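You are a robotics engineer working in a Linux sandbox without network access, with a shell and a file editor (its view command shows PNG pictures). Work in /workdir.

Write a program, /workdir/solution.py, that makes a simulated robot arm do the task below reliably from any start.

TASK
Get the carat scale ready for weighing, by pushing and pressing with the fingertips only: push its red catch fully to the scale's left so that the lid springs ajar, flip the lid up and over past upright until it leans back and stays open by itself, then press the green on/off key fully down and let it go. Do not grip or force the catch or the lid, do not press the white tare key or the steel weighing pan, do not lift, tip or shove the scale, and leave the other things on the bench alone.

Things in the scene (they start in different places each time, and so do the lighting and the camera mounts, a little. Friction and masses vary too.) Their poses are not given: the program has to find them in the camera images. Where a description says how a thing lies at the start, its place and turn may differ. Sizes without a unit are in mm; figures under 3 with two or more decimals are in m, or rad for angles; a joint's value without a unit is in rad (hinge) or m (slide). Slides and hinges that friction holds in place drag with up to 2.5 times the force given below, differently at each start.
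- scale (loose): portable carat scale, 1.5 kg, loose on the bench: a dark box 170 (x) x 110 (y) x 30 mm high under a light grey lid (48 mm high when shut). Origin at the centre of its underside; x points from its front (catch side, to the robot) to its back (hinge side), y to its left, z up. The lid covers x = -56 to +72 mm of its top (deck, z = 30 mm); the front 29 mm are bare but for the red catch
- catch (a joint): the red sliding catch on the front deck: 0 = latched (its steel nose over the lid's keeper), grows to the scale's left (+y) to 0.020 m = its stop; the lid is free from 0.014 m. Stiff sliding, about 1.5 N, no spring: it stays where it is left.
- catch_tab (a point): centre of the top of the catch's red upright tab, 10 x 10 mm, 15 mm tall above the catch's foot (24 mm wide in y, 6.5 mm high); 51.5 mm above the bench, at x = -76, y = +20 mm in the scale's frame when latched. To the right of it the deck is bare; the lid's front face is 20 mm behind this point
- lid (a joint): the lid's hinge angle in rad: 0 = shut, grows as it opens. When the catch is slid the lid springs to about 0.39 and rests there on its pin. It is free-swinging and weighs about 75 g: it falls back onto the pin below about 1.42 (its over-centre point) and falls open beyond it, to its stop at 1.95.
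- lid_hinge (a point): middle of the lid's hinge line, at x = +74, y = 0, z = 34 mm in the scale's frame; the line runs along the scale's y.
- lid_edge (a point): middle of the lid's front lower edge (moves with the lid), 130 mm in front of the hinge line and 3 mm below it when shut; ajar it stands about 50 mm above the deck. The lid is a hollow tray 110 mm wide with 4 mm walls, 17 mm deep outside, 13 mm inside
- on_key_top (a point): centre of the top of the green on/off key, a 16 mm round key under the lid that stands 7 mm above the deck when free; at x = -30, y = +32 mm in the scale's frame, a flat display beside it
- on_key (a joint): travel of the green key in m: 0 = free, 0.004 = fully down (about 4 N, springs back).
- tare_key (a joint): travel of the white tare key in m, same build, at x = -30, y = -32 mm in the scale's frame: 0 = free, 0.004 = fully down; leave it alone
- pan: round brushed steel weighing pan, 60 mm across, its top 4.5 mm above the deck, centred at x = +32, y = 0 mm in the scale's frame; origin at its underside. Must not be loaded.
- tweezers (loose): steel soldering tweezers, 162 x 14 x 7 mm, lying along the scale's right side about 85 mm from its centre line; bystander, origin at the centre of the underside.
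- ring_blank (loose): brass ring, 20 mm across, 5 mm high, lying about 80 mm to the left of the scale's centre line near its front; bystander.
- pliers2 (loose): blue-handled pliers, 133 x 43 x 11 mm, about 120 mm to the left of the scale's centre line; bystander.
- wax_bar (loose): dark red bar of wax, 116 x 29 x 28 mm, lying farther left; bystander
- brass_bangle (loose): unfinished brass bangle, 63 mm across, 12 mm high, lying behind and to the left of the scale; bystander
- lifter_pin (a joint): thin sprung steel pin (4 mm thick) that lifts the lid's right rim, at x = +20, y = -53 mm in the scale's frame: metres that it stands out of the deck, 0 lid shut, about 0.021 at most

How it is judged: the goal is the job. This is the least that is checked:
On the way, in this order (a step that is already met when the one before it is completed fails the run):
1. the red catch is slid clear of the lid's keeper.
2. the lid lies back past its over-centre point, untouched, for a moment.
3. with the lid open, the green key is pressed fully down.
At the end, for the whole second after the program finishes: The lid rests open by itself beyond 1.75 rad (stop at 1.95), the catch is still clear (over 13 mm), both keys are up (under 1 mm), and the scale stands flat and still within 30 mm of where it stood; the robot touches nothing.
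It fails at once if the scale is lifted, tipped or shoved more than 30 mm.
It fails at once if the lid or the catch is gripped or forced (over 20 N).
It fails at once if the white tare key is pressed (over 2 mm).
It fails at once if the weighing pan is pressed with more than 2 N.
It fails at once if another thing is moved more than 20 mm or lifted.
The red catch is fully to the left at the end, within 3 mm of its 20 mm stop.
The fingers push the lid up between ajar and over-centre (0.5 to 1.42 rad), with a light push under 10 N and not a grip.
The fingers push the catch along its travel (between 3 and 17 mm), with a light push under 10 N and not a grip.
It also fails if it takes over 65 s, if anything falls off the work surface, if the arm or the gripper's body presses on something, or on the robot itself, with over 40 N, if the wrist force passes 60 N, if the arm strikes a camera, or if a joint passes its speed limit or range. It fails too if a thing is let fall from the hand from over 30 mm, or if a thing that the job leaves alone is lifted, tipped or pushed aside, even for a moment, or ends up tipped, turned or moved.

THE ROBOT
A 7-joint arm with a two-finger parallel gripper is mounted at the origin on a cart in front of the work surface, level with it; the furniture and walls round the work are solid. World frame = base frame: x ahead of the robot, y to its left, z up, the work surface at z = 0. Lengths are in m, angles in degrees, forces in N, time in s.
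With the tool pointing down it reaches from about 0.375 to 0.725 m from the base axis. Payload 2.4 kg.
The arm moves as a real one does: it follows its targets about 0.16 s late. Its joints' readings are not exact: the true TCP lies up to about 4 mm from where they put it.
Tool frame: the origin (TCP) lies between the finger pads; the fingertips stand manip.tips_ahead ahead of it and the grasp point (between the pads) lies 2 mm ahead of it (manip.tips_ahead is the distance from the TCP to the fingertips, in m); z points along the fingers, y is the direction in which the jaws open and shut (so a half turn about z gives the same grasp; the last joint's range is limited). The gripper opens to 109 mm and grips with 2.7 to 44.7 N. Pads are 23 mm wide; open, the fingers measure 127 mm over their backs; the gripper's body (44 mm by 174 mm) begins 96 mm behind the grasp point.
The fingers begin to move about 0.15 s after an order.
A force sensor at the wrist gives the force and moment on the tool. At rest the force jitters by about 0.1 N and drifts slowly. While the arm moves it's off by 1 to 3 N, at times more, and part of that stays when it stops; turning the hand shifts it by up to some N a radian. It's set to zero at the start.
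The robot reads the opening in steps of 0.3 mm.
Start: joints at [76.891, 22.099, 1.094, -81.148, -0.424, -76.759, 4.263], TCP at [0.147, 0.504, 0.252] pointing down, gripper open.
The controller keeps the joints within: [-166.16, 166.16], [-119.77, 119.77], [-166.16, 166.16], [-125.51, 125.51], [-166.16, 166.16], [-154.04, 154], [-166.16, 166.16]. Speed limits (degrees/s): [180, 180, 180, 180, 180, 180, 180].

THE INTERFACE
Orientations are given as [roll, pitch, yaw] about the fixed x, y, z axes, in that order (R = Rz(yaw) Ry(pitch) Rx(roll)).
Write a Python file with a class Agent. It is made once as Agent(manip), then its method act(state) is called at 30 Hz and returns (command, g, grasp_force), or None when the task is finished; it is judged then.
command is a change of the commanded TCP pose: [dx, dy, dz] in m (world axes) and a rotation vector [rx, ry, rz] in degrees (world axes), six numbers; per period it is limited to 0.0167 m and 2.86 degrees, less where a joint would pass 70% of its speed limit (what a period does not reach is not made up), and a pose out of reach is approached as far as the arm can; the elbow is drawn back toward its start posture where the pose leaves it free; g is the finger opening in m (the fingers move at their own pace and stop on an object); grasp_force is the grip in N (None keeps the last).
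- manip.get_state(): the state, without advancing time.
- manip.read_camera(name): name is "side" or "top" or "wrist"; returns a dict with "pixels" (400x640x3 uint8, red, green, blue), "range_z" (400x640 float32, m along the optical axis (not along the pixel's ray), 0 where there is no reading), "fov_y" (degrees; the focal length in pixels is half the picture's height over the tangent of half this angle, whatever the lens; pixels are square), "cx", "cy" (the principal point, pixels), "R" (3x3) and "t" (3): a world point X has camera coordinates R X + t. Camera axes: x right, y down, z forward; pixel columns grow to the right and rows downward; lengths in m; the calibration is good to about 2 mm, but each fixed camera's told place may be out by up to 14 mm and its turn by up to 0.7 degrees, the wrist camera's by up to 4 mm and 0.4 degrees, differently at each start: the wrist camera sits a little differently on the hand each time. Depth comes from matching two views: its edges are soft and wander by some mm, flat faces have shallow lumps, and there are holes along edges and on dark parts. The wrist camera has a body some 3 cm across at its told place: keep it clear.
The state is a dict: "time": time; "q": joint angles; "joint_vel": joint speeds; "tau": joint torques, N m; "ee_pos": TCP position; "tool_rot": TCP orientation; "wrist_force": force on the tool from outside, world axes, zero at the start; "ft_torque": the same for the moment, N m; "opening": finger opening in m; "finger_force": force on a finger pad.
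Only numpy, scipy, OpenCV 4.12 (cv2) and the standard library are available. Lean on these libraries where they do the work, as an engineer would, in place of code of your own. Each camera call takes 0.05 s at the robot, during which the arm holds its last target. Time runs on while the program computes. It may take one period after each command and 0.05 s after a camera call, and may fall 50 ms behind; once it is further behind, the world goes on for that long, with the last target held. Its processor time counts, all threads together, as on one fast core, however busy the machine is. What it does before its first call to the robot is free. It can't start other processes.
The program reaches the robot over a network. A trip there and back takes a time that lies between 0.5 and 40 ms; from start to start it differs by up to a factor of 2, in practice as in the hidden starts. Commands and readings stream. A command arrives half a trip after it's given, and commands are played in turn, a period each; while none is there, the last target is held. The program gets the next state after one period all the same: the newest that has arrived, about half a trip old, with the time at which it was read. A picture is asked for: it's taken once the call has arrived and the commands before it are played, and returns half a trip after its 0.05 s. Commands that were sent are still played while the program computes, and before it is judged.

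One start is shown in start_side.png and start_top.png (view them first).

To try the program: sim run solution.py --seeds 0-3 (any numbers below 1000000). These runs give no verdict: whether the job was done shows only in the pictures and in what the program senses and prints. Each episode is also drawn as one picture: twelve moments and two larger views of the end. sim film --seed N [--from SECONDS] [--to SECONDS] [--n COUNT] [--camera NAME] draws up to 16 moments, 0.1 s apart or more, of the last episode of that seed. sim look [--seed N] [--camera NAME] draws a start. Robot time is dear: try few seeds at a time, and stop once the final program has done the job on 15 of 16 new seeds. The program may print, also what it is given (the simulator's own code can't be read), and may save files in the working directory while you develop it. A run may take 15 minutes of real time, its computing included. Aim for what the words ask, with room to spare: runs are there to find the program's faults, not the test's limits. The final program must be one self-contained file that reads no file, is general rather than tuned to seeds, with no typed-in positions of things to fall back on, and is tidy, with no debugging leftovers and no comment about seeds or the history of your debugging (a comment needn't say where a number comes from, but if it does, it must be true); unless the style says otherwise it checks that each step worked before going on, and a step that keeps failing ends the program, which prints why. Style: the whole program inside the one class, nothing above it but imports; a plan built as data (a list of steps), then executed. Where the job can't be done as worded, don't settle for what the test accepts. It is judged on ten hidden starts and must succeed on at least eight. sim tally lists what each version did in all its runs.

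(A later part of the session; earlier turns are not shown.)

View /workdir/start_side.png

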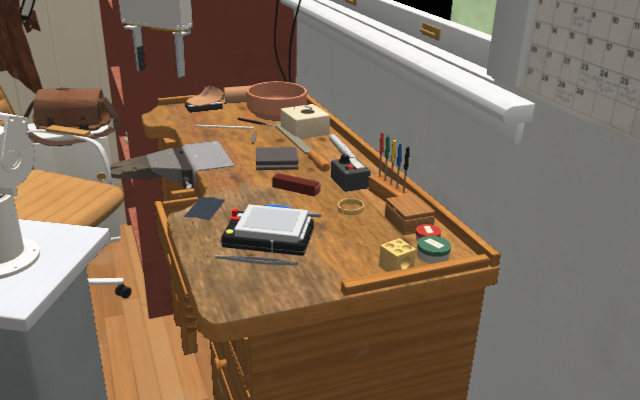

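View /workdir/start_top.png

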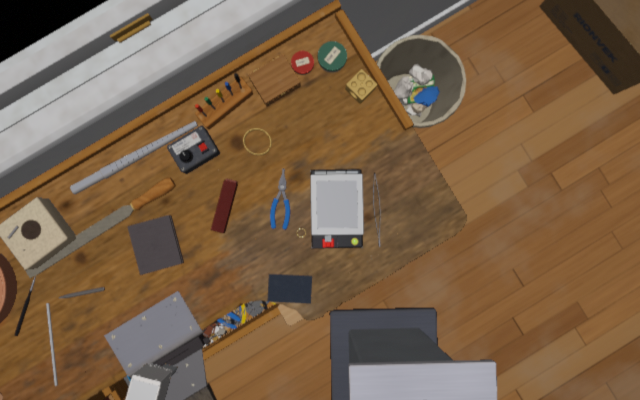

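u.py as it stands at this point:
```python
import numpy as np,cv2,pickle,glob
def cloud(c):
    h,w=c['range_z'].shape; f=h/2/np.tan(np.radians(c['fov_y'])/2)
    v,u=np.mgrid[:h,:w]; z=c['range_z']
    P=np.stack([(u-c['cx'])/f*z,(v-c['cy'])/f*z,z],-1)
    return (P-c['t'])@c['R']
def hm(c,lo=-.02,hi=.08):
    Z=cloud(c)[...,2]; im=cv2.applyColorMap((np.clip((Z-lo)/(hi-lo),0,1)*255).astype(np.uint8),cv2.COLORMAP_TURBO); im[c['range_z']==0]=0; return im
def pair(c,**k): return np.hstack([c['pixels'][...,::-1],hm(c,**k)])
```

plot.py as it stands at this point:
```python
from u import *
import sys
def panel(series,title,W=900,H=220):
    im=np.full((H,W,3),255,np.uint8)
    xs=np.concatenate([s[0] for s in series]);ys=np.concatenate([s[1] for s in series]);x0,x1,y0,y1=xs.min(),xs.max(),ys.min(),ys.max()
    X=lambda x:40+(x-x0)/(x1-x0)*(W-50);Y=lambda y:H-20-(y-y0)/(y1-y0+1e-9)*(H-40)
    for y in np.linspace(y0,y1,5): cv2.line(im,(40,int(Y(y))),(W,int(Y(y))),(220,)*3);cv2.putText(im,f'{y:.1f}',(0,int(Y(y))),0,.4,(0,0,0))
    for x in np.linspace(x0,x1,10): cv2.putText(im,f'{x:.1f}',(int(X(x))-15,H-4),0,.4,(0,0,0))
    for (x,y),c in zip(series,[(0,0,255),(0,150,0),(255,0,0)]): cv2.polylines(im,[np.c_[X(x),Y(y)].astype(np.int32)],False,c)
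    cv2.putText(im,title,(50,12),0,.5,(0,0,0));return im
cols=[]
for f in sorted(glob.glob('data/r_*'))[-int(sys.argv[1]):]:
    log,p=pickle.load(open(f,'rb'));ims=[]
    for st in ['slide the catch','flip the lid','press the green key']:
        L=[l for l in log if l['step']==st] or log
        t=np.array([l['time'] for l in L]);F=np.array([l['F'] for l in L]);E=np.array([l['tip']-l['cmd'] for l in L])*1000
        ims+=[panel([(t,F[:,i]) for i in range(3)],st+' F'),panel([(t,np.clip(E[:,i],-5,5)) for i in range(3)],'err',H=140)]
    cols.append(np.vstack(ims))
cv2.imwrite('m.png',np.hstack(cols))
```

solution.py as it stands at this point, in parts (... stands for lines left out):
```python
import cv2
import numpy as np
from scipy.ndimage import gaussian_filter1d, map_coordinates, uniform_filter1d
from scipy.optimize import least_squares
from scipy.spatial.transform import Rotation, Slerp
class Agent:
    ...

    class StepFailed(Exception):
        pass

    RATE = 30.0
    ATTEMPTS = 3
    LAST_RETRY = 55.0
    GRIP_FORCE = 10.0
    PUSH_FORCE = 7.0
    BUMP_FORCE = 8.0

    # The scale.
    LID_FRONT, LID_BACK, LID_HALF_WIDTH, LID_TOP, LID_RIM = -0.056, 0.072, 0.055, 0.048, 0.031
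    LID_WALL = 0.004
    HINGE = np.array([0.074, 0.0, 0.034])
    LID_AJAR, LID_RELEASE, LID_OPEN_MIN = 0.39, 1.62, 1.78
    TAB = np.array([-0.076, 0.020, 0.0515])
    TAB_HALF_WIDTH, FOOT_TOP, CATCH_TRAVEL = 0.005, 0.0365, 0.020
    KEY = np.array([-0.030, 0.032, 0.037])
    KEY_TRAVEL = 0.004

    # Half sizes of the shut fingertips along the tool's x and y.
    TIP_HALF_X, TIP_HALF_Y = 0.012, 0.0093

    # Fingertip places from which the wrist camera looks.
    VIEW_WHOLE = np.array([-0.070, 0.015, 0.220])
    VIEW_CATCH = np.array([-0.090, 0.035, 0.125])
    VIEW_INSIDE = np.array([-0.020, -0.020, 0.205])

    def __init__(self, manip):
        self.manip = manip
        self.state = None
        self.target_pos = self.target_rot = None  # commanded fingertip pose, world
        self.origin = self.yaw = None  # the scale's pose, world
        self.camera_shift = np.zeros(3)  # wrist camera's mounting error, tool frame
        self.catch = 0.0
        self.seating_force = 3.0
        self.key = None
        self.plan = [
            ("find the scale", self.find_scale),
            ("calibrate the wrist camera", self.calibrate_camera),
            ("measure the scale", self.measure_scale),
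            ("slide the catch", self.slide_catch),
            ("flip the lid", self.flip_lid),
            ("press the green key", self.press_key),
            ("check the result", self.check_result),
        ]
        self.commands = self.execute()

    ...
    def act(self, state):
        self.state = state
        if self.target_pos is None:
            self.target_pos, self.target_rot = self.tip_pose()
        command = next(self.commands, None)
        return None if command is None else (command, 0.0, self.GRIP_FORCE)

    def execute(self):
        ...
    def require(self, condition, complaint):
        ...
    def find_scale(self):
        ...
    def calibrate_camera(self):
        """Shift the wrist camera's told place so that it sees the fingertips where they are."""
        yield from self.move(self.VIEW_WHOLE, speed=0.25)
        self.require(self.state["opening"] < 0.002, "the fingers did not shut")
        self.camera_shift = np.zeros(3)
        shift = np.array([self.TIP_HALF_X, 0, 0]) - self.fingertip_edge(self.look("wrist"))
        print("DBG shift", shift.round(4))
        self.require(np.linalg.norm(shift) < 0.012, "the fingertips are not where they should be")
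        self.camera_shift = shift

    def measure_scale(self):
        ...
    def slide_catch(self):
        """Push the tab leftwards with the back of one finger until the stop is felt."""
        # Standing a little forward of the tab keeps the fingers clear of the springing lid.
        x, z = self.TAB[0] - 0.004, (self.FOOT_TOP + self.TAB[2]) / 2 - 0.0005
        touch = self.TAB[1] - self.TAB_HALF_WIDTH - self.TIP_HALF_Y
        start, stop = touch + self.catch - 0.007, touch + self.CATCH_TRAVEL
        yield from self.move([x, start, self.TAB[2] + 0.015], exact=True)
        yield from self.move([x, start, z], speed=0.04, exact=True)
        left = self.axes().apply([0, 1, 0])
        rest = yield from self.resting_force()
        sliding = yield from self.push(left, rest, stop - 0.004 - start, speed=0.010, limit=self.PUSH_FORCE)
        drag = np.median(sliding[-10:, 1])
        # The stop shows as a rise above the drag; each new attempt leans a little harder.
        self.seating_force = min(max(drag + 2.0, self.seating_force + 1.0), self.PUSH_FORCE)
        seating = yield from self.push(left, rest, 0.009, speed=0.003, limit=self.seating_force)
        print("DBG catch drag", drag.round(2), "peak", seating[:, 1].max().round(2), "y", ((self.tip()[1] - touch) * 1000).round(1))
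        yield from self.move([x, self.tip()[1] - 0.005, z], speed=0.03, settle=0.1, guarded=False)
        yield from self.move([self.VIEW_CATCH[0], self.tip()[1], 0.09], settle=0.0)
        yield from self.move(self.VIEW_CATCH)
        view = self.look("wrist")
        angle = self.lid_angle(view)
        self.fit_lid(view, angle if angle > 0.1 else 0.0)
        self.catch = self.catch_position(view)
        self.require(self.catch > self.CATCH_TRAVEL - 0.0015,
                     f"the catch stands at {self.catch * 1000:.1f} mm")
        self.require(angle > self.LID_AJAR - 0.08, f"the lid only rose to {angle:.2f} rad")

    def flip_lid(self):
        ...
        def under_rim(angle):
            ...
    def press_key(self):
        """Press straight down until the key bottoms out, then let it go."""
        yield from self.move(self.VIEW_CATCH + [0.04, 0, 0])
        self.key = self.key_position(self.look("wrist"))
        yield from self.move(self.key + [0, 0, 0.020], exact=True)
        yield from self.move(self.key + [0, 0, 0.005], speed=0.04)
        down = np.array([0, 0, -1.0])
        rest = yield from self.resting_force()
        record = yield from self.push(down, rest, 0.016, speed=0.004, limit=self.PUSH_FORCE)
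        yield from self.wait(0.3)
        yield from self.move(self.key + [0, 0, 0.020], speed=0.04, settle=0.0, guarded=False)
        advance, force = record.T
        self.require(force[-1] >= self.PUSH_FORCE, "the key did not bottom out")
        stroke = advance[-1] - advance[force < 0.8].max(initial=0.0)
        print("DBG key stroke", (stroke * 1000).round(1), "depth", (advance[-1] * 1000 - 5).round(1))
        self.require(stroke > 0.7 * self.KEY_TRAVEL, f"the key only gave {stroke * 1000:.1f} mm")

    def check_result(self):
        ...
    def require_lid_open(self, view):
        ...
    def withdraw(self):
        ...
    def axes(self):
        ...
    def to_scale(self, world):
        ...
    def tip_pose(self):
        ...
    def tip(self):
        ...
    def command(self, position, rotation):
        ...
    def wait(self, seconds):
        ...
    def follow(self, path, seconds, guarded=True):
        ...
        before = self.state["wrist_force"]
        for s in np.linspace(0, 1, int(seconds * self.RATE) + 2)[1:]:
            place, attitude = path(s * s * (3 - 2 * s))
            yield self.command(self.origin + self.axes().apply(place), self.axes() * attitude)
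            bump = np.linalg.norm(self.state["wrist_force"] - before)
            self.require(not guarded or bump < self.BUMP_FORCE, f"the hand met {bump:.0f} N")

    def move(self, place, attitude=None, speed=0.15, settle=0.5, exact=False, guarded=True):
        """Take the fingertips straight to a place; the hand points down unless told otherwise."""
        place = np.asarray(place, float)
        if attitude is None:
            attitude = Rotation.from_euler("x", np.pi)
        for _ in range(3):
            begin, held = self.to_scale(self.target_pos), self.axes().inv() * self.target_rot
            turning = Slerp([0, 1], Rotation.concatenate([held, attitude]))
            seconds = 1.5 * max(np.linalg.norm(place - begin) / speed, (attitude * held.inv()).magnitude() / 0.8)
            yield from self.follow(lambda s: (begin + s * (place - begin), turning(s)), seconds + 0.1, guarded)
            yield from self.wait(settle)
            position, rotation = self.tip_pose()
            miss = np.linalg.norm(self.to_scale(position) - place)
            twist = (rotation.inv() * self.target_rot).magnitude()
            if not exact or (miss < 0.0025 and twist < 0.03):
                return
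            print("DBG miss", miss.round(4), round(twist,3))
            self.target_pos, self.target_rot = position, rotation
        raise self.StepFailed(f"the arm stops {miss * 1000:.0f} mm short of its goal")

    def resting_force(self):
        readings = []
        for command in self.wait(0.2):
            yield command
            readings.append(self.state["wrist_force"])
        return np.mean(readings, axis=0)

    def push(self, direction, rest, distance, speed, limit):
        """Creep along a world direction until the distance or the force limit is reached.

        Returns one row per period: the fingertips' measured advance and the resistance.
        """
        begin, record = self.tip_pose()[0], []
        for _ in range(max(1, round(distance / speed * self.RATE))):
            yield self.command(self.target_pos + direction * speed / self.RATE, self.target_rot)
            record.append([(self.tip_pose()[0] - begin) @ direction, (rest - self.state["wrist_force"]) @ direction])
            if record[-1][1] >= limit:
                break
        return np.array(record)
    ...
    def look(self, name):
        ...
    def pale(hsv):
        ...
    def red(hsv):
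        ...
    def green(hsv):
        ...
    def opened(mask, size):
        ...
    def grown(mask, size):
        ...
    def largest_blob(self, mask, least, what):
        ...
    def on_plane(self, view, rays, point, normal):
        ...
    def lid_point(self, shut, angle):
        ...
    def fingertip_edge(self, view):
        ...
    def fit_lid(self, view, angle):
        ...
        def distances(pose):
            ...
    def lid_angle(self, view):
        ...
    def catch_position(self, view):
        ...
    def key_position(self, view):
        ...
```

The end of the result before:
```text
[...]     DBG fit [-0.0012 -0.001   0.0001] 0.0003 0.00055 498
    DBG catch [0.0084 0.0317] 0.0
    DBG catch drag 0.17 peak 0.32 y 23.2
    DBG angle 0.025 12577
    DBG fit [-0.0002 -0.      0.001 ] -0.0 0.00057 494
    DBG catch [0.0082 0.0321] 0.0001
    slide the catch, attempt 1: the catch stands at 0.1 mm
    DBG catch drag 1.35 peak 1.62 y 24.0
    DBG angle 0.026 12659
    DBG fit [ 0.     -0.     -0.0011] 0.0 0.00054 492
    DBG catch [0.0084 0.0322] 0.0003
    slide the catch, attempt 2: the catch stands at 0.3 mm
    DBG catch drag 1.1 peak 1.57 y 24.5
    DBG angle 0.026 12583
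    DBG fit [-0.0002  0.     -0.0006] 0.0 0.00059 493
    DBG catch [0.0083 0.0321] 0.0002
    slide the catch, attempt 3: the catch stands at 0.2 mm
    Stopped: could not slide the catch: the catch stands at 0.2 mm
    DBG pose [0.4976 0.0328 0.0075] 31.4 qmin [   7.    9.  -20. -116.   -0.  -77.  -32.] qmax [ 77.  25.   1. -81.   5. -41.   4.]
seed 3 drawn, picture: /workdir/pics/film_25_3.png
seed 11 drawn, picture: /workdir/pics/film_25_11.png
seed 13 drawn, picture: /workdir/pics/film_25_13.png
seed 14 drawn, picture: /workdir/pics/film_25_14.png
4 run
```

```bash
cd /workdir; python - <<'E'
from u import *
from scipy.spatial.transform import Rotation as Rot
ims=[]
for f in sorted(glob.glob('data/r_*')):
    log,p=pickle.load(open(f,'rb'));c=p[1]
    print(f,log[-1]['time'])
    ims.append(np.vstack([cv2.resize(c['pixels'][220:280,255:325,::-1],None,fx=5,fy=5,interpolation=cv2.INTER_NEAREST),cv2.resize(hm(c,.2,.26)[220:280,255:325],None,fx=5,fy=5,interpolation=cv2.INTER_NEAREST)]))
cv2.imwrite('m2.png',np.hstack(ims))
E
python plot.py 4; python -c "
import cv2;a=cv2.imread('m.png');cv2.imwrite('m.png',a[:,:1800])"; cp m.png m1.png;python plot.py 2;  python -c "
import cv2;a=cv2.imread('m.png');cv2.imwrite('m.png',a[:,:1800])"
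```

View /workdir/m2.png

View /workdir/m1.png

```text
data/r_17992187413.pkl 40.2
data/r_17992190618.pkl 46.325
data/r_17992190675.pkl 46.6917
data/r_17992190713.pkl 46.3167
```

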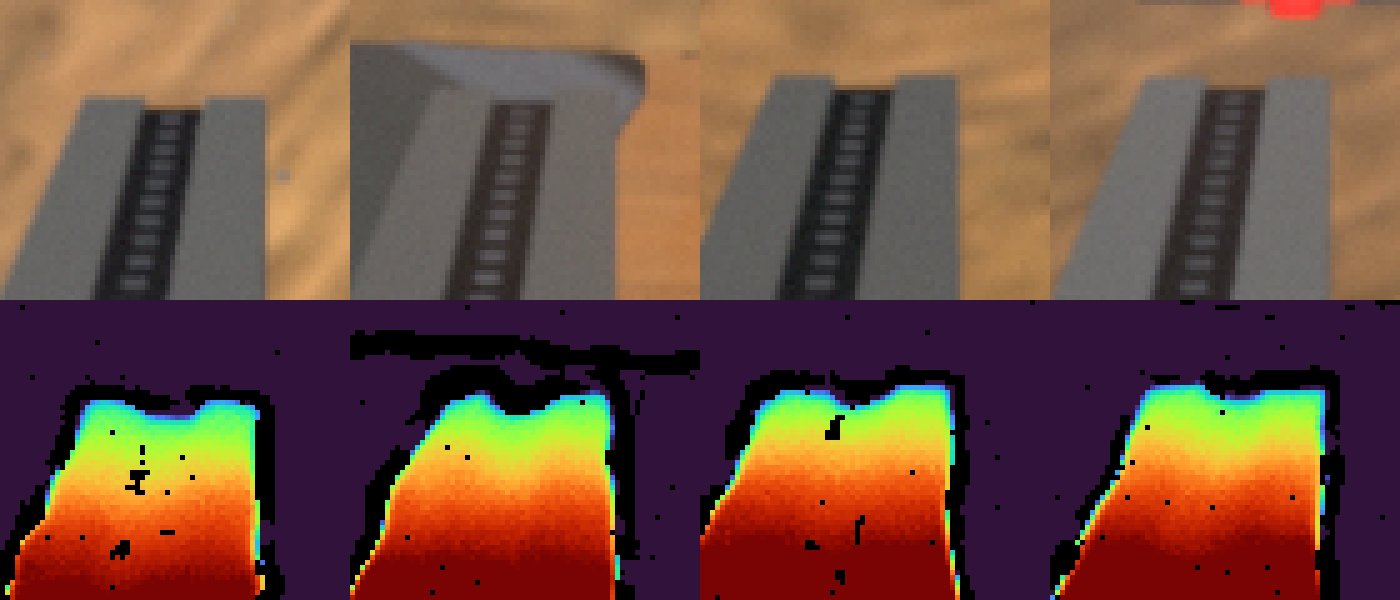

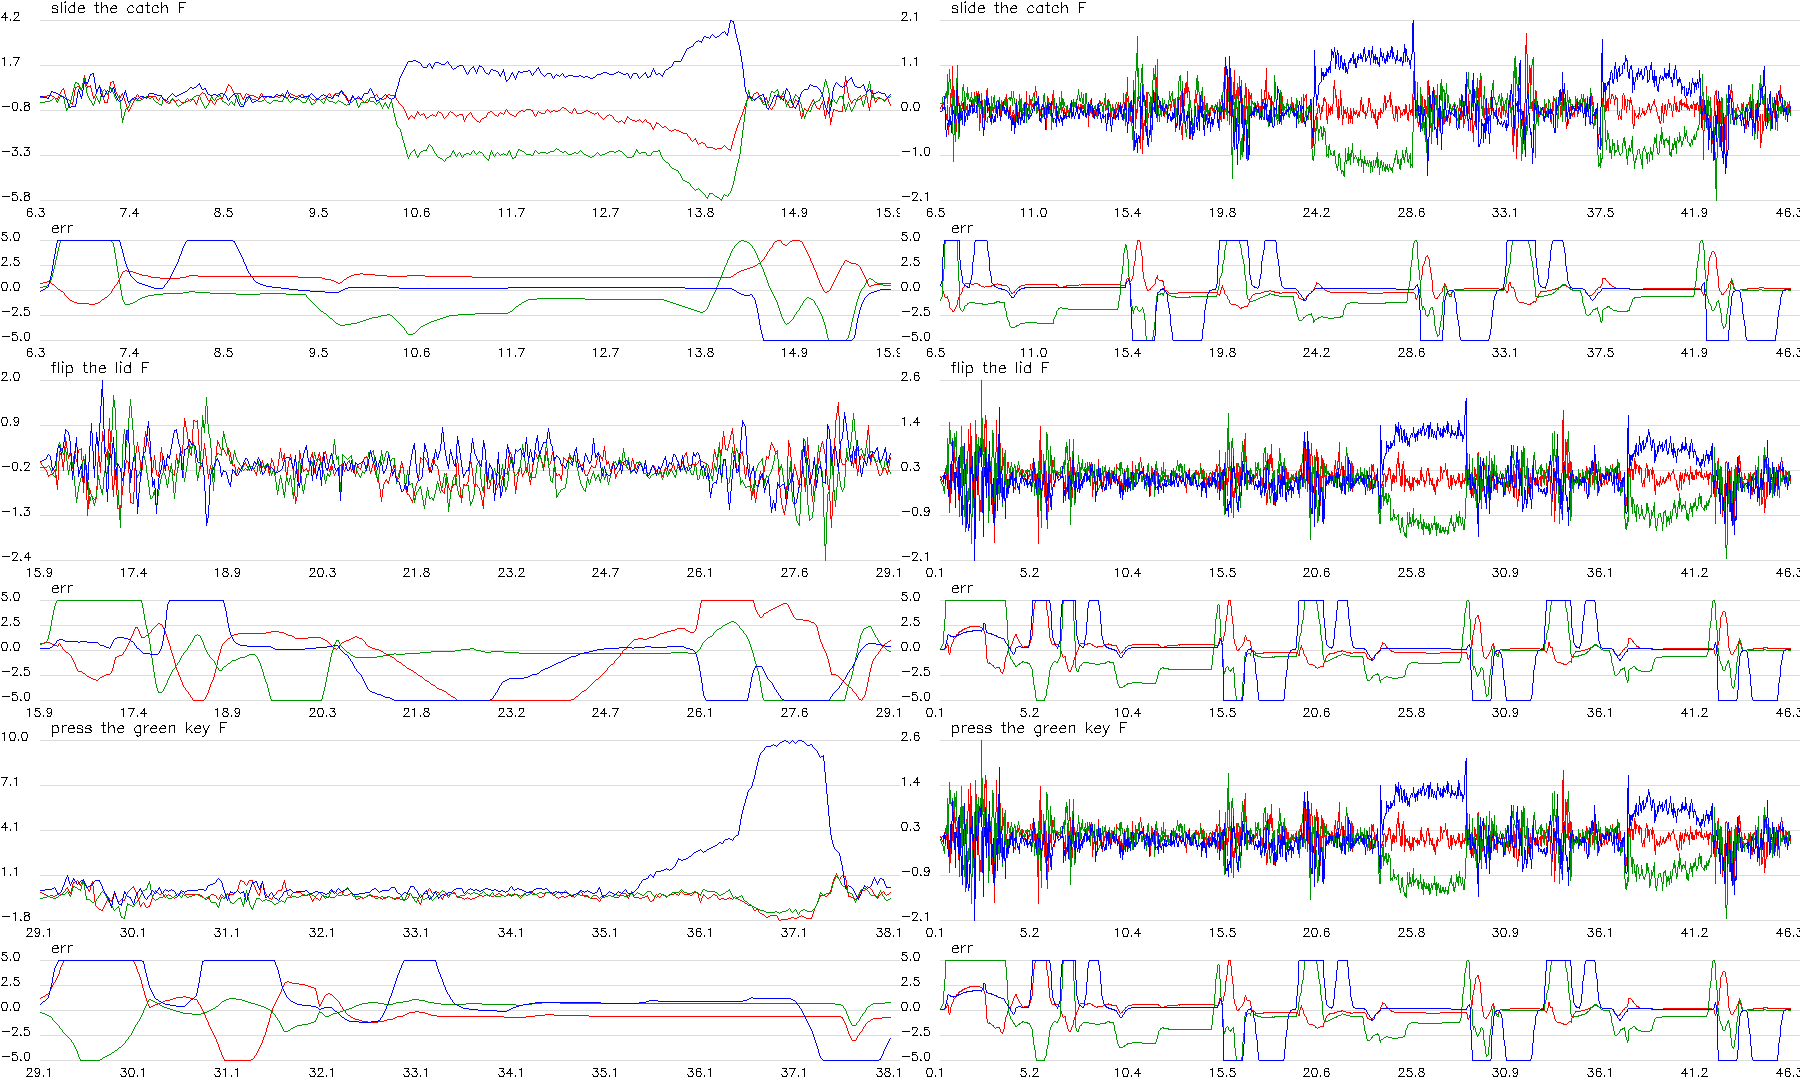

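```bash
cd /workdir; python - <<'E'
from u import *
from scipy.spatial.transform import Rotation as Rot
d=pickle.load(open(glob.glob('data/p0*')[0],'rb'));c=d['wrist'];st=d['st']
R=Rot.from_euler('xyz',st['tool_rot'],degrees=True)
X=R.inv().apply(cloud(c).reshape(-1,3)-st['ee_pos'])*1000
f=200/np.tan(np.radians(c['fov_y'])/2);ims=[]
for sg in(-1,1):
    m=(abs(X[:,1]-sg*54)<6)&(abs(X[:,0]+3)<6)&(abs(X[:,2]+8)<15);y=np.median(X[m,1]);print(y)
    xs,zs=np.meshgrid(np.arange(-25,25,.1),np.arange(-60,25,.1))
    P=R.apply(np.c_[xs.ravel(),np.full(xs.size,y),zs.ravel()]/1000)+st['ee_pos'];C=P@c['R'].T+c['t']
    im=cv2.remap(c['pixels'][...,::-1].copy(),(C[:,0]/C[:,2]*f+c['cx']).reshape(xs.shape).astype('f'),(C[:,1]/C[:,2]*f+c['cy']).reshape(xs.shape).astype('f'),cv2.INTER_CUBIC)
    for x in range(-20,25,5): cv2.line(im,(250+x*10,820),(250+x*10,850),(0,0,255));cv2.putText(im,str(x),(240+x*10,815),0,.4,(0,0,255))
    for z in range(-50,25,10): cv2.putText(im,'-- '+str(z),(0,604+z*10),0,.4,(0,0,255))
    ims.append(im)
cv2.imwrite('m.png',np.hstack(ims))
for f in sorted(glob.glob('data/r_*'))[-1:]:
    log,p=pickle.load(open(f,'rb'))
    for l in [l for l in log if l['step'].startswith('press')][:230:4]: print(round(l['time'],2),(l['cmd']*1000).round(1),((l['tip']-l['cmd'])*1000).round(1))
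E
```

View /workdir/m.png

```text
-56.87013479047133
51.700136664939784
29.39 [-20.1 -19.9 204.8] [ 0.8 -1.4  0.8]
29.58 [-21.8 -16.8 200.3] [ 2.6 -4.6  4.9]
29.72 [-25.2 -10.5 191.2] [ 7.8 -9.8 12.5]
29.85 [-29.8  -2.  178.9] [  8.1 -14.5  17.2]
29.98 [-35.    7.5 165. ] [  8.9 -15.   19.8]
30.12 [-40.2  17.  151.1] [  9.  -14.8  20.4]
30.25 [-44.8  25.5 138.8] [  8.2 -13.5  18.9]
30.38 [-48.2  31.8 129.7] [  6.5 -10.5  15.1]
30.52 [-49.9  34.9 125.2] [ 3.5 -4.6  9.1]
30.65 [-50.  35. 125.] [ 1.4 -1.   2.8]
30.78 [-50.  35. 125.] [ 1.  -0.7  0.8]
30.92 [-50.  35. 125.] [ 1.1 -1.1  0.4]
31.05 [-50.  35. 125.] [ 1.  -1.3  0.3]
31.25 [-48.6  34.8 120.3] [-0.6 -1.1  4.7]
31.38 [-45.1  34.4 108.6] [-3.1 -0.6 14.2]
31.52 [-40.5  33.9  93. ] [-5.1  0.2 21. ]
31.65 [-35.8  33.3  77.1] [-6.1  1.2 23. ]
31.78 [-31.9  32.8  64.1] [-5.4  0.8 20.3]
31.92 [-29.9  32.6  57.3] [-2.9 -0.  12.9]
32.05 [-29.8  32.6  57. ] [ 0.7 -1.   3.8]
32.18 [-29.8  32.6  57. ] [ 1.8 -3.   0.9]
32.32 [-29.8  32.6  57. ] [ 1.9 -3.9  0.4]
32.45 [-29.8  32.6  57. ] [ 1.5 -2.8  0.3]
32.58 [-29.8  32.6  57. ] [ 1.  -1.8  0.1]
32.72 [-29.8  32.6  57. ] [ 0.6  0.3 -0.2]
32.85 [-29.8  32.6  57. ] [-0.4  1.9 -0.7]
32.98 [-29.8  32.6  57. ] [-0.8  2.9 -0.8]
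33.12 [-30.8  35.5  56.3] [-0.1  0.3 -0.1]
33.25 [-29.8  32.6  57. ] [-1.1  3.3 -0.8]
33.38 [-29.8  32.6  57. ] [-0.3  0.7 -0.4]
33.52 [-29.8  32.6  57. ] [ 0.6 -2.1  0.2]
33.65 [-29.8  32.6  57. ] [ 1.1 -4.3  0.5]
33.78 [-29.2  28.8  57.6] [-0.  -0.  -0.1]
33.92 [-29.2  28.8  59.2] [-0.   0.4 -1.5]
34.05 [-29.2  28.8  62.4] [-0.3  1.1 -4.2]
34.18 [-29.2  28.8  67.1] [-1.4  1.2 -6.6]
34.32 [-29.2  28.8  73. ] [-0.9  1.6 -8. ]
34.45 [-29.2  28.8  79.7] [-0.5  1.8 -9.2]
34.58 [-29.2  28.8  87. ] [ -0.2   1.8 -10.1]
34.72 [-29.2  28.8  94.5] [ -0.1   1.8 -10.5]
34.85 [-29.2  28.8 101.9] [ -0.    1.7 -10.5]
34.98 [-29.1  28.8 108.9] [  0.    1.7 -10.1]
35.12 [-29.1  28.8 115.2] [-0.   2.1 -9.3]
35.25 [-29.1  28.8 120.5] [-0.1  2.5 -8. ]
35.38 [-29.1  28.8 124.6] [-0.1  2.5 -6.3]
35.52 [-29.1  28.8 127. ] [-0.   2.2 -4.1]
35.65 [-29.1  28.8 127.6] [ 0.   2.  -1.6]
35.78 [-29.1  28.8 127.6] [ 0.   1.9 -0.2]
35.92 [-29.1  28.8 127.6] [-0.   2.   0.1]
36.05 [-29.1  28.8 127.6] [-0.   2.   0.1]
36.18 [-31.3  29.5 127.3] [2.2 1.4 0.4]
36.32 [-42.7  32.8 125.9] [13.9 -1.7  2.4]
36.45 [-50.  35. 125.] [14.  -1.9  2.4]
36.58 [-50.  35. 125.] [3.  1.6 1.2]
36.72 [-50.  35. 125.] [-0.1  4.2  0.7]
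36.85 [-50.  35. 125.] [-0.3  3.2  0.4]
36.98 [-49.9  35.  124.7] [-0.4  3.   0.6]
37.18 [-47.9  34.8 117.9] [-2.1  2.8  7.3]
```

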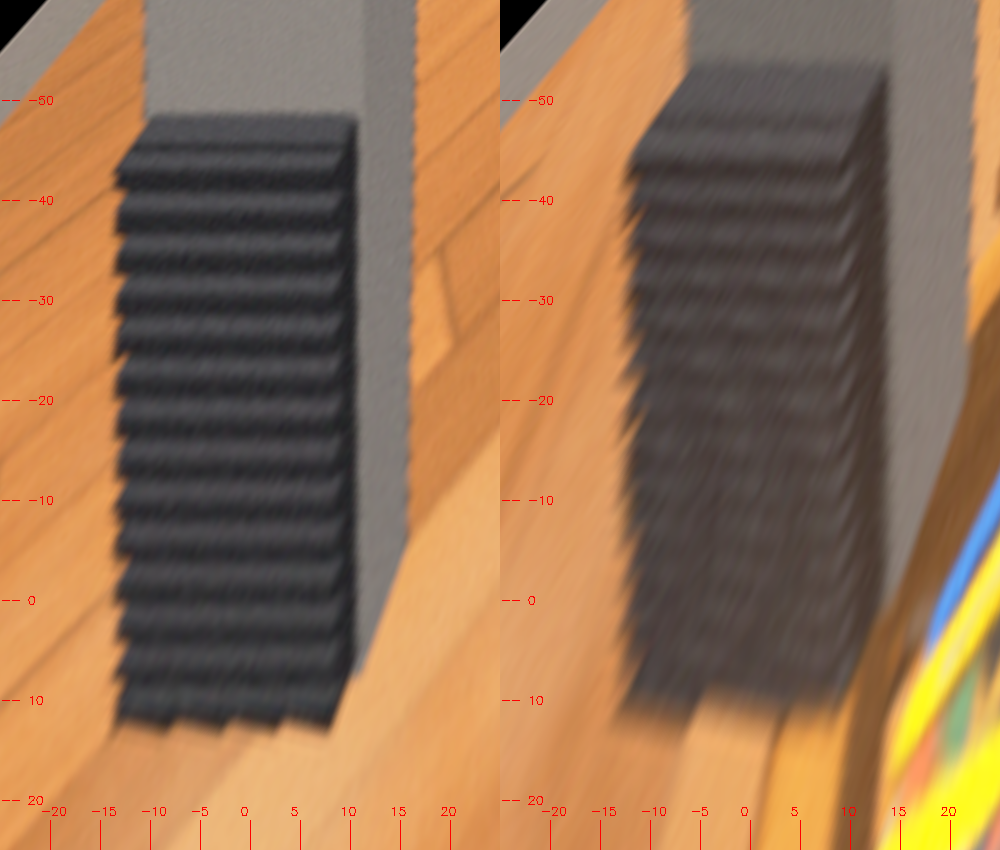

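```bash
cd /workdir; python - <<'E'
s=open('solution.py').read()
def rep(a,b):
    global s
    assert a in s,a
    s=s.replace(a,b)
rep('TIP_HALF_Y = 0.012,','TIP_HALF_Y = 0.0115,')
rep('''    VIEW_WHOLE =''','''    VIEW_FINGERS = np.array([0.025, -0.010, 0.170])  # the lid is the fingertips' backdrop
    VIEW_WHOLE =''')
rep('self.move(self.VIEW_WHOLE, speed=0.25)','self.move(self.VIEW_FINGERS, speed=0.28)')
rep('np.linalg.norm(shift) < 0.012','np.abs(shift).max() < 0.007')
rep('''        self.seating_force = 3.0
''','''        self.catch_attempts = 0
''')
a=s.index('        # Standing a little forward');b=s.index('        yield from self.move([self.VIEW_CATCH[0]')
s=s[:a]+'''        # Standing a little forward of the tab keeps the fingers clear of the springing lid.
        x, z = self.TAB[0] - 0.004, (self.FOOT_TOP + self.TAB[2]) / 2 + 0.001
        touch = self.TAB[1] - self.TAB_HALF_WIDTH - self.TIP_HALF_Y
        start, stop = touch + self.catch - 0.007, touch + self.CATCH_TRAVEL
        yield from self.move([x, start, self.TAB[2] + 0.015])
        yield from self.move([x, start, z], speed=0.04, exact=True)
        rest = yield from self.resting_force()
        # Sinking a little on the way loads the scale's front feet, so that they hold.
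        heading = self.axes().apply([0, 1, -0.1])
        sliding = yield from self.push(heading, rest, stop - 0.005 - self.tip()[1], 0.010, self.PUSH_FORCE)
        drag = np.median(sliding[-8:, 1])
        # The stop shows as a rise above the drag, unless the scale slips first; so the
        # distance is bounded too. Each new attempt goes a little harder and farther.
        limit = min(drag + 1.5 + 2.0 * self.catch_attempts, self.PUSH_FORCE)
        beyond = 0.0005 + 0.0015 * self.catch_attempts
        self.catch_attempts += 1
        seating = yield from self.push(heading, rest, stop + beyond - self.tip()[1], 0.003, limit)
        print("DBG catch drag", drag.round(2), "peak", seating[:, 1].max().round(2), "y", ((self.tip()[1] - touch) * 1000).round(1))
        yield from self.move(self.tip() - [0, 0.005, 0], speed=0.03, settle=0.1, guarded=False)
'''+s[b:]
rep('''        yield from self.move(self.key + [0, 0, 0.020], exact=True)
        yield from self.move(self.key + [0, 0, 0.005], speed=0.04)
''','''        yield from self.move(self.key + [0, 0, 0.020], settle=0.2)
        yield from self.move(self.key + [0, 0, 0.005], speed=0.04, exact=True)
''')
rep('self.push(down, rest, 0.016, speed=0.004, limit=self.PUSH_FORCE)','self.push(down, rest, 0.014, 0.004, self.PUSH_FORCE)')
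a=s.index('    def move(');b=s.index('    def resting_force')
s=s[:a]+'''    def move(self, place, attitude=None, speed=0.15, settle=0.5, exact=False, guarded=True):
        """Take the fingertips straight to a place; the hand points down unless told otherwise.

        An exact move waits for the arm to come to rest and makes up what is then missing.
        """
        place = np.asarray(place, float)
        if attitude is None:
            attitude = Rotation.from_euler("x", np.pi)
        for _ in range(3):
            begin, held = self.to_scale(self.target_pos), self.axes().inv() * self.target_rot
            turning = Slerp([0, 1], Rotation.concatenate([held, attitude]))
            seconds = max(np.linalg.norm(place - begin) / speed, (attitude * held.inv()).magnitude() / self.TURN_SPEED)
            yield from self.follow(lambda s: (begin + s * (place - begin), turning(s)), 1.5 * seconds + 0.1, guarded)
            yield from self.wait(settle)
            if not exact:
                return
            yield from self.come_to_rest()
            position, rotation = self.tip_pose()
            miss = np.linalg.norm(self.to_scale(position) - place)
            twist = (rotation.inv() * self.target_rot).magnitude()
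            if miss < 0.003 and twist < 0.03:
                return
            print("DBG miss", miss.round(4), round(twist,3))
            self.target_pos, self.target_rot = position, rotation
        raise self.StepFailed(f"the arm stops {miss * 1000:.0f} mm short of its goal")

    def come_to_rest(self):
        for _ in range(6):
            before = self.tip()
            yield from self.wait(0.2)
            if np.linalg.norm(self.tip() - before) < 0.0004:
                return

'''+s[b:]
rep('''    GRIP_FORCE''','''    TURN_SPEED = 0.8
    GRIP_FORCE''') if False else None
rep('    GRIP_FORCE = 10.0','    TURN_SPEED = 0.8\n    GRIP_FORCE = 10.0')
a=s.index('    def push(');b=s.index('    # ----',a)
s=s[:a]+'''    def push(self, heading, rest, distance, speed, limit):
        """Creep along a world heading until the tips have gone the distance or meet the force limit.

        Returns one row per period: the fingertips' measured advance and the resistance.
        """
        heading = heading / np.linalg.norm(heading)
        begin, record = self.tip_pose()[0], []
        for _ in range(round((max(distance, 0.0) + 0.006) / speed * self.RATE)):
            yield self.command(self.target_pos + heading * speed / self.RATE, self.target_rot)
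            advance = (self.tip_pose()[0] - begin) @ heading
            resistance = (rest - self.state["wrist_force"]) @ heading
            record.append([advance, resistance])
            if advance >= distance or resistance >= limit:
                break
        return np.array(record)

'''+s[b:]
open('solution.py','w').write(s)
w=open('wrap.txt').read()
w=w.replace("{int(_t.time()*10)}","{int(_t.time())}_{int(s.origin[0]*1e4)}")
open('wrap.txt','w').write(w)
E
cat solution.py wrap.txt > dev.py; sim run dev.py --seeds 3,14,10,9; python plot.py 4;  python -c "
import cv2,numpy as np;a=cv2.imread('m.png');b=np.vstack([a[:360],a[720:]]);cv2.imwrite('m.png',np.vstack([b[:,:1800],b[:,1800:]]))"
```

View /workdir/m.png

```text
seed 3: ran (42.15 s, 0.2 s of it while the program computed)
  peaks (forces smoothed over 0.04 s; joint_speed as a share of its limit): {'wrist_N': 9.06, 'joint_speed': 0.27}
  printed:
    DBG top [0.135 0.111] 87 [  1. 173. 191.] 0.518324607329843
    DBG shift [ 0.0007 -0.0005  0.0005]
    DBG fit [ 0.0004  0.0146 -0.0069] 0.0011 0.00088 555
    DBG fit [-0.0006 -0.0008  0.0013] -0.0004 0.00097 498
    DBG catch [0.008  0.0319] -0.0001
    DBG catch drag 2.97 peak 4.62 y 19.5
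    DBG angle 0.406 15820
    DBG fit [-0.0046 -0.0003 -0.0001] -0.0021 0.00092 518
    DBG catch [0.0282 0.0522] 0.0202
    DBG angle 1.903 5727
    DBG keypos [-0.03    0.0324  0.037 ] 380 0.0366
    DBG key stroke 4.3 depth 4.9
    DBG angle 1.904 5834
    DBG keypos [-0.0296  0.0333  0.037 ] 233 0.0369
    DBG catch [0.0291 0.0529] 0.021
    The scale is ready.
    DBG pose [0.5764 0.2071 0.0008] 17.5 qmin [-17.  21. -10. -96.  -4. -87. -35.] qmax [ 77.  55.  25. -52.  30. -50.  12.]
seed 14: ran (43.25 s, 0.25 s of it while the program computed)
  peaks (forces smoothed over 0.04 s; joint_speed as a share of its limit): {'wrist_N': 10.87, 'joint_speed': 0.21}
  printed:
    DBG top [0.137 0.111] 104 [  1.  189.  192.5] 0.4301675977653631
    DBG shift [ 0.0027 -0.0013 -0.0013]
    DBG fit [-0.0074 -0.0054 -0.0143] -0.0 0.00072 551
    DBG fit [-0.0013 -0.001   0.0004] 0.0002 0.00059 505
    DBG catch [0.0085 0.0319] 0.0002
    DBG catch drag 2.66 peak 4.29 y 19.5
    DBG angle 0.411 15637
    DBG fit [-0.0048 -0.0004  0.    ] -0.0022 0.00053 552
    DBG catch [0.0287 0.0527] 0.0207
    DBG angle 1.917 5829
    DBG keypos [-0.0299  0.0326  0.037 ] 364 0.0362
    DBG key stroke 4.2 depth 4.8
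    DBG angle 1.918 6027
    DBG keypos [-0.0288  0.0336  0.037 ] 218 0.036
    DBG catch [0.0293 0.0533] 0.0213
    The scale is ready.
    DBG pose [4.978e-01 3.210e-02 2.000e-04] 31.5 qmin [ -31.   14.  -15. -116.   -3.  -92.  -49.] qmax [ 77.  50.  21. -66.  27. -40.   4.]
seed 10: ran (42.37 s, 0.31 s of it while the program computed)
  peaks (forces smoothed over 0.04 s; joint_speed as a share of its limit): {'wrist_N': 9.43, 'joint_speed': 0.32}
  printed:
    DBG top [0.136 0.11 ] 94 [  1. 171. 188.] 0.510989010989011
    DBG shift [ 0.0039  0.0022 -0.005 ]
    DBG fit [-0.0018 -0.0017  0.001 ] 0.0002 0.00066 549
    DBG fit [-0.0006 -0.0011 -0.0018] 0.0004 0.00057 503
    DBG catch [0.008  0.0323] 0.0001
    DBG catch drag 3.67 peak 5.45 y 19.5
    DBG angle 0.412 15098
    DBG fit [-0.0048 -0.0002  0.0019] -0.0021 0.00057 508
    DBG catch [0.0281 0.0523] 0.0202
    DBG angle 1.919 6509
    DBG keypos [-0.03    0.0325  0.037 ] 384 0.0363
    DBG key stroke 4.2 depth 4.8
    DBG angle 1.919 6465
    DBG keypos [-0.0297  0.0336  0.037 ] 238 0.036
    DBG catch [0.0292 0.0532] 0.0212
    The scale is ready.
    DBG pose [0.5851 0.1269 0.0006] 3.7 qmin [-26.  19. -13. -98.  -3. -83. -37.] qmax [ 77.  51.  23. -60.  33. -49.  18.]
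seed 9: ran (41.97 s, 0.44 s of it while the program computed)
  peaks (forces smoothed over 0.04 s; joint_speed as a share of its limit): {'wrist_N': 9.62, 'joint_speed': 0.38}
  printed:
    DBG top [0.135 0.11 ] 100 [  1. 179. 187.] 0.415
    DBG shift [ 0.0009 -0.002  -0.0005]
    DBG fit [-0.0159  0.0008  0.0033] 0.0005 0.00071 554
    DBG fit [-0.001  -0.0008 -0.0022] 0.0002 0.00063 500
    DBG catch [0.0079 0.0318] -0.0002
    DBG catch drag 3.99 peak 5.56 y 19.9
    DBG angle 0.407 15768
    DBG fit [-0.0024 -0.      0.0004] -0.0021 0.00052 505
    DBG catch [0.0275 0.052 ] 0.0198
    DBG angle 1.912 5837
    DBG keypos [-0.0302  0.0323  0.037 ] 385 0.0357
    DBG key stroke 4.1 depth 4.8
    DBG angle 1.912 5832
    DBG keypos [-0.0294  0.0329  0.037 ] 227 0.0359
    DBG catch [0.0285 0.0525] 0.0205
    The scale is ready.
    DBG pose [0.4893 0.2465 0.0007] 16.3 qmin [ -12.   21.  -11. -107.   -2.  -80.  -43.] qmax [ 77.  45.  20. -72.  36. -45.  21.]
seed 3 drawn, picture: /workdir/pics/film_29_3.png
seed 9 drawn, picture: /workdir/pics/film_29_9.png
seed 10 drawn, picture: /workdir/pics/film_29_10.png
seed 14 drawn, picture: /workdir/pics/film_29_14.png
4 run
```

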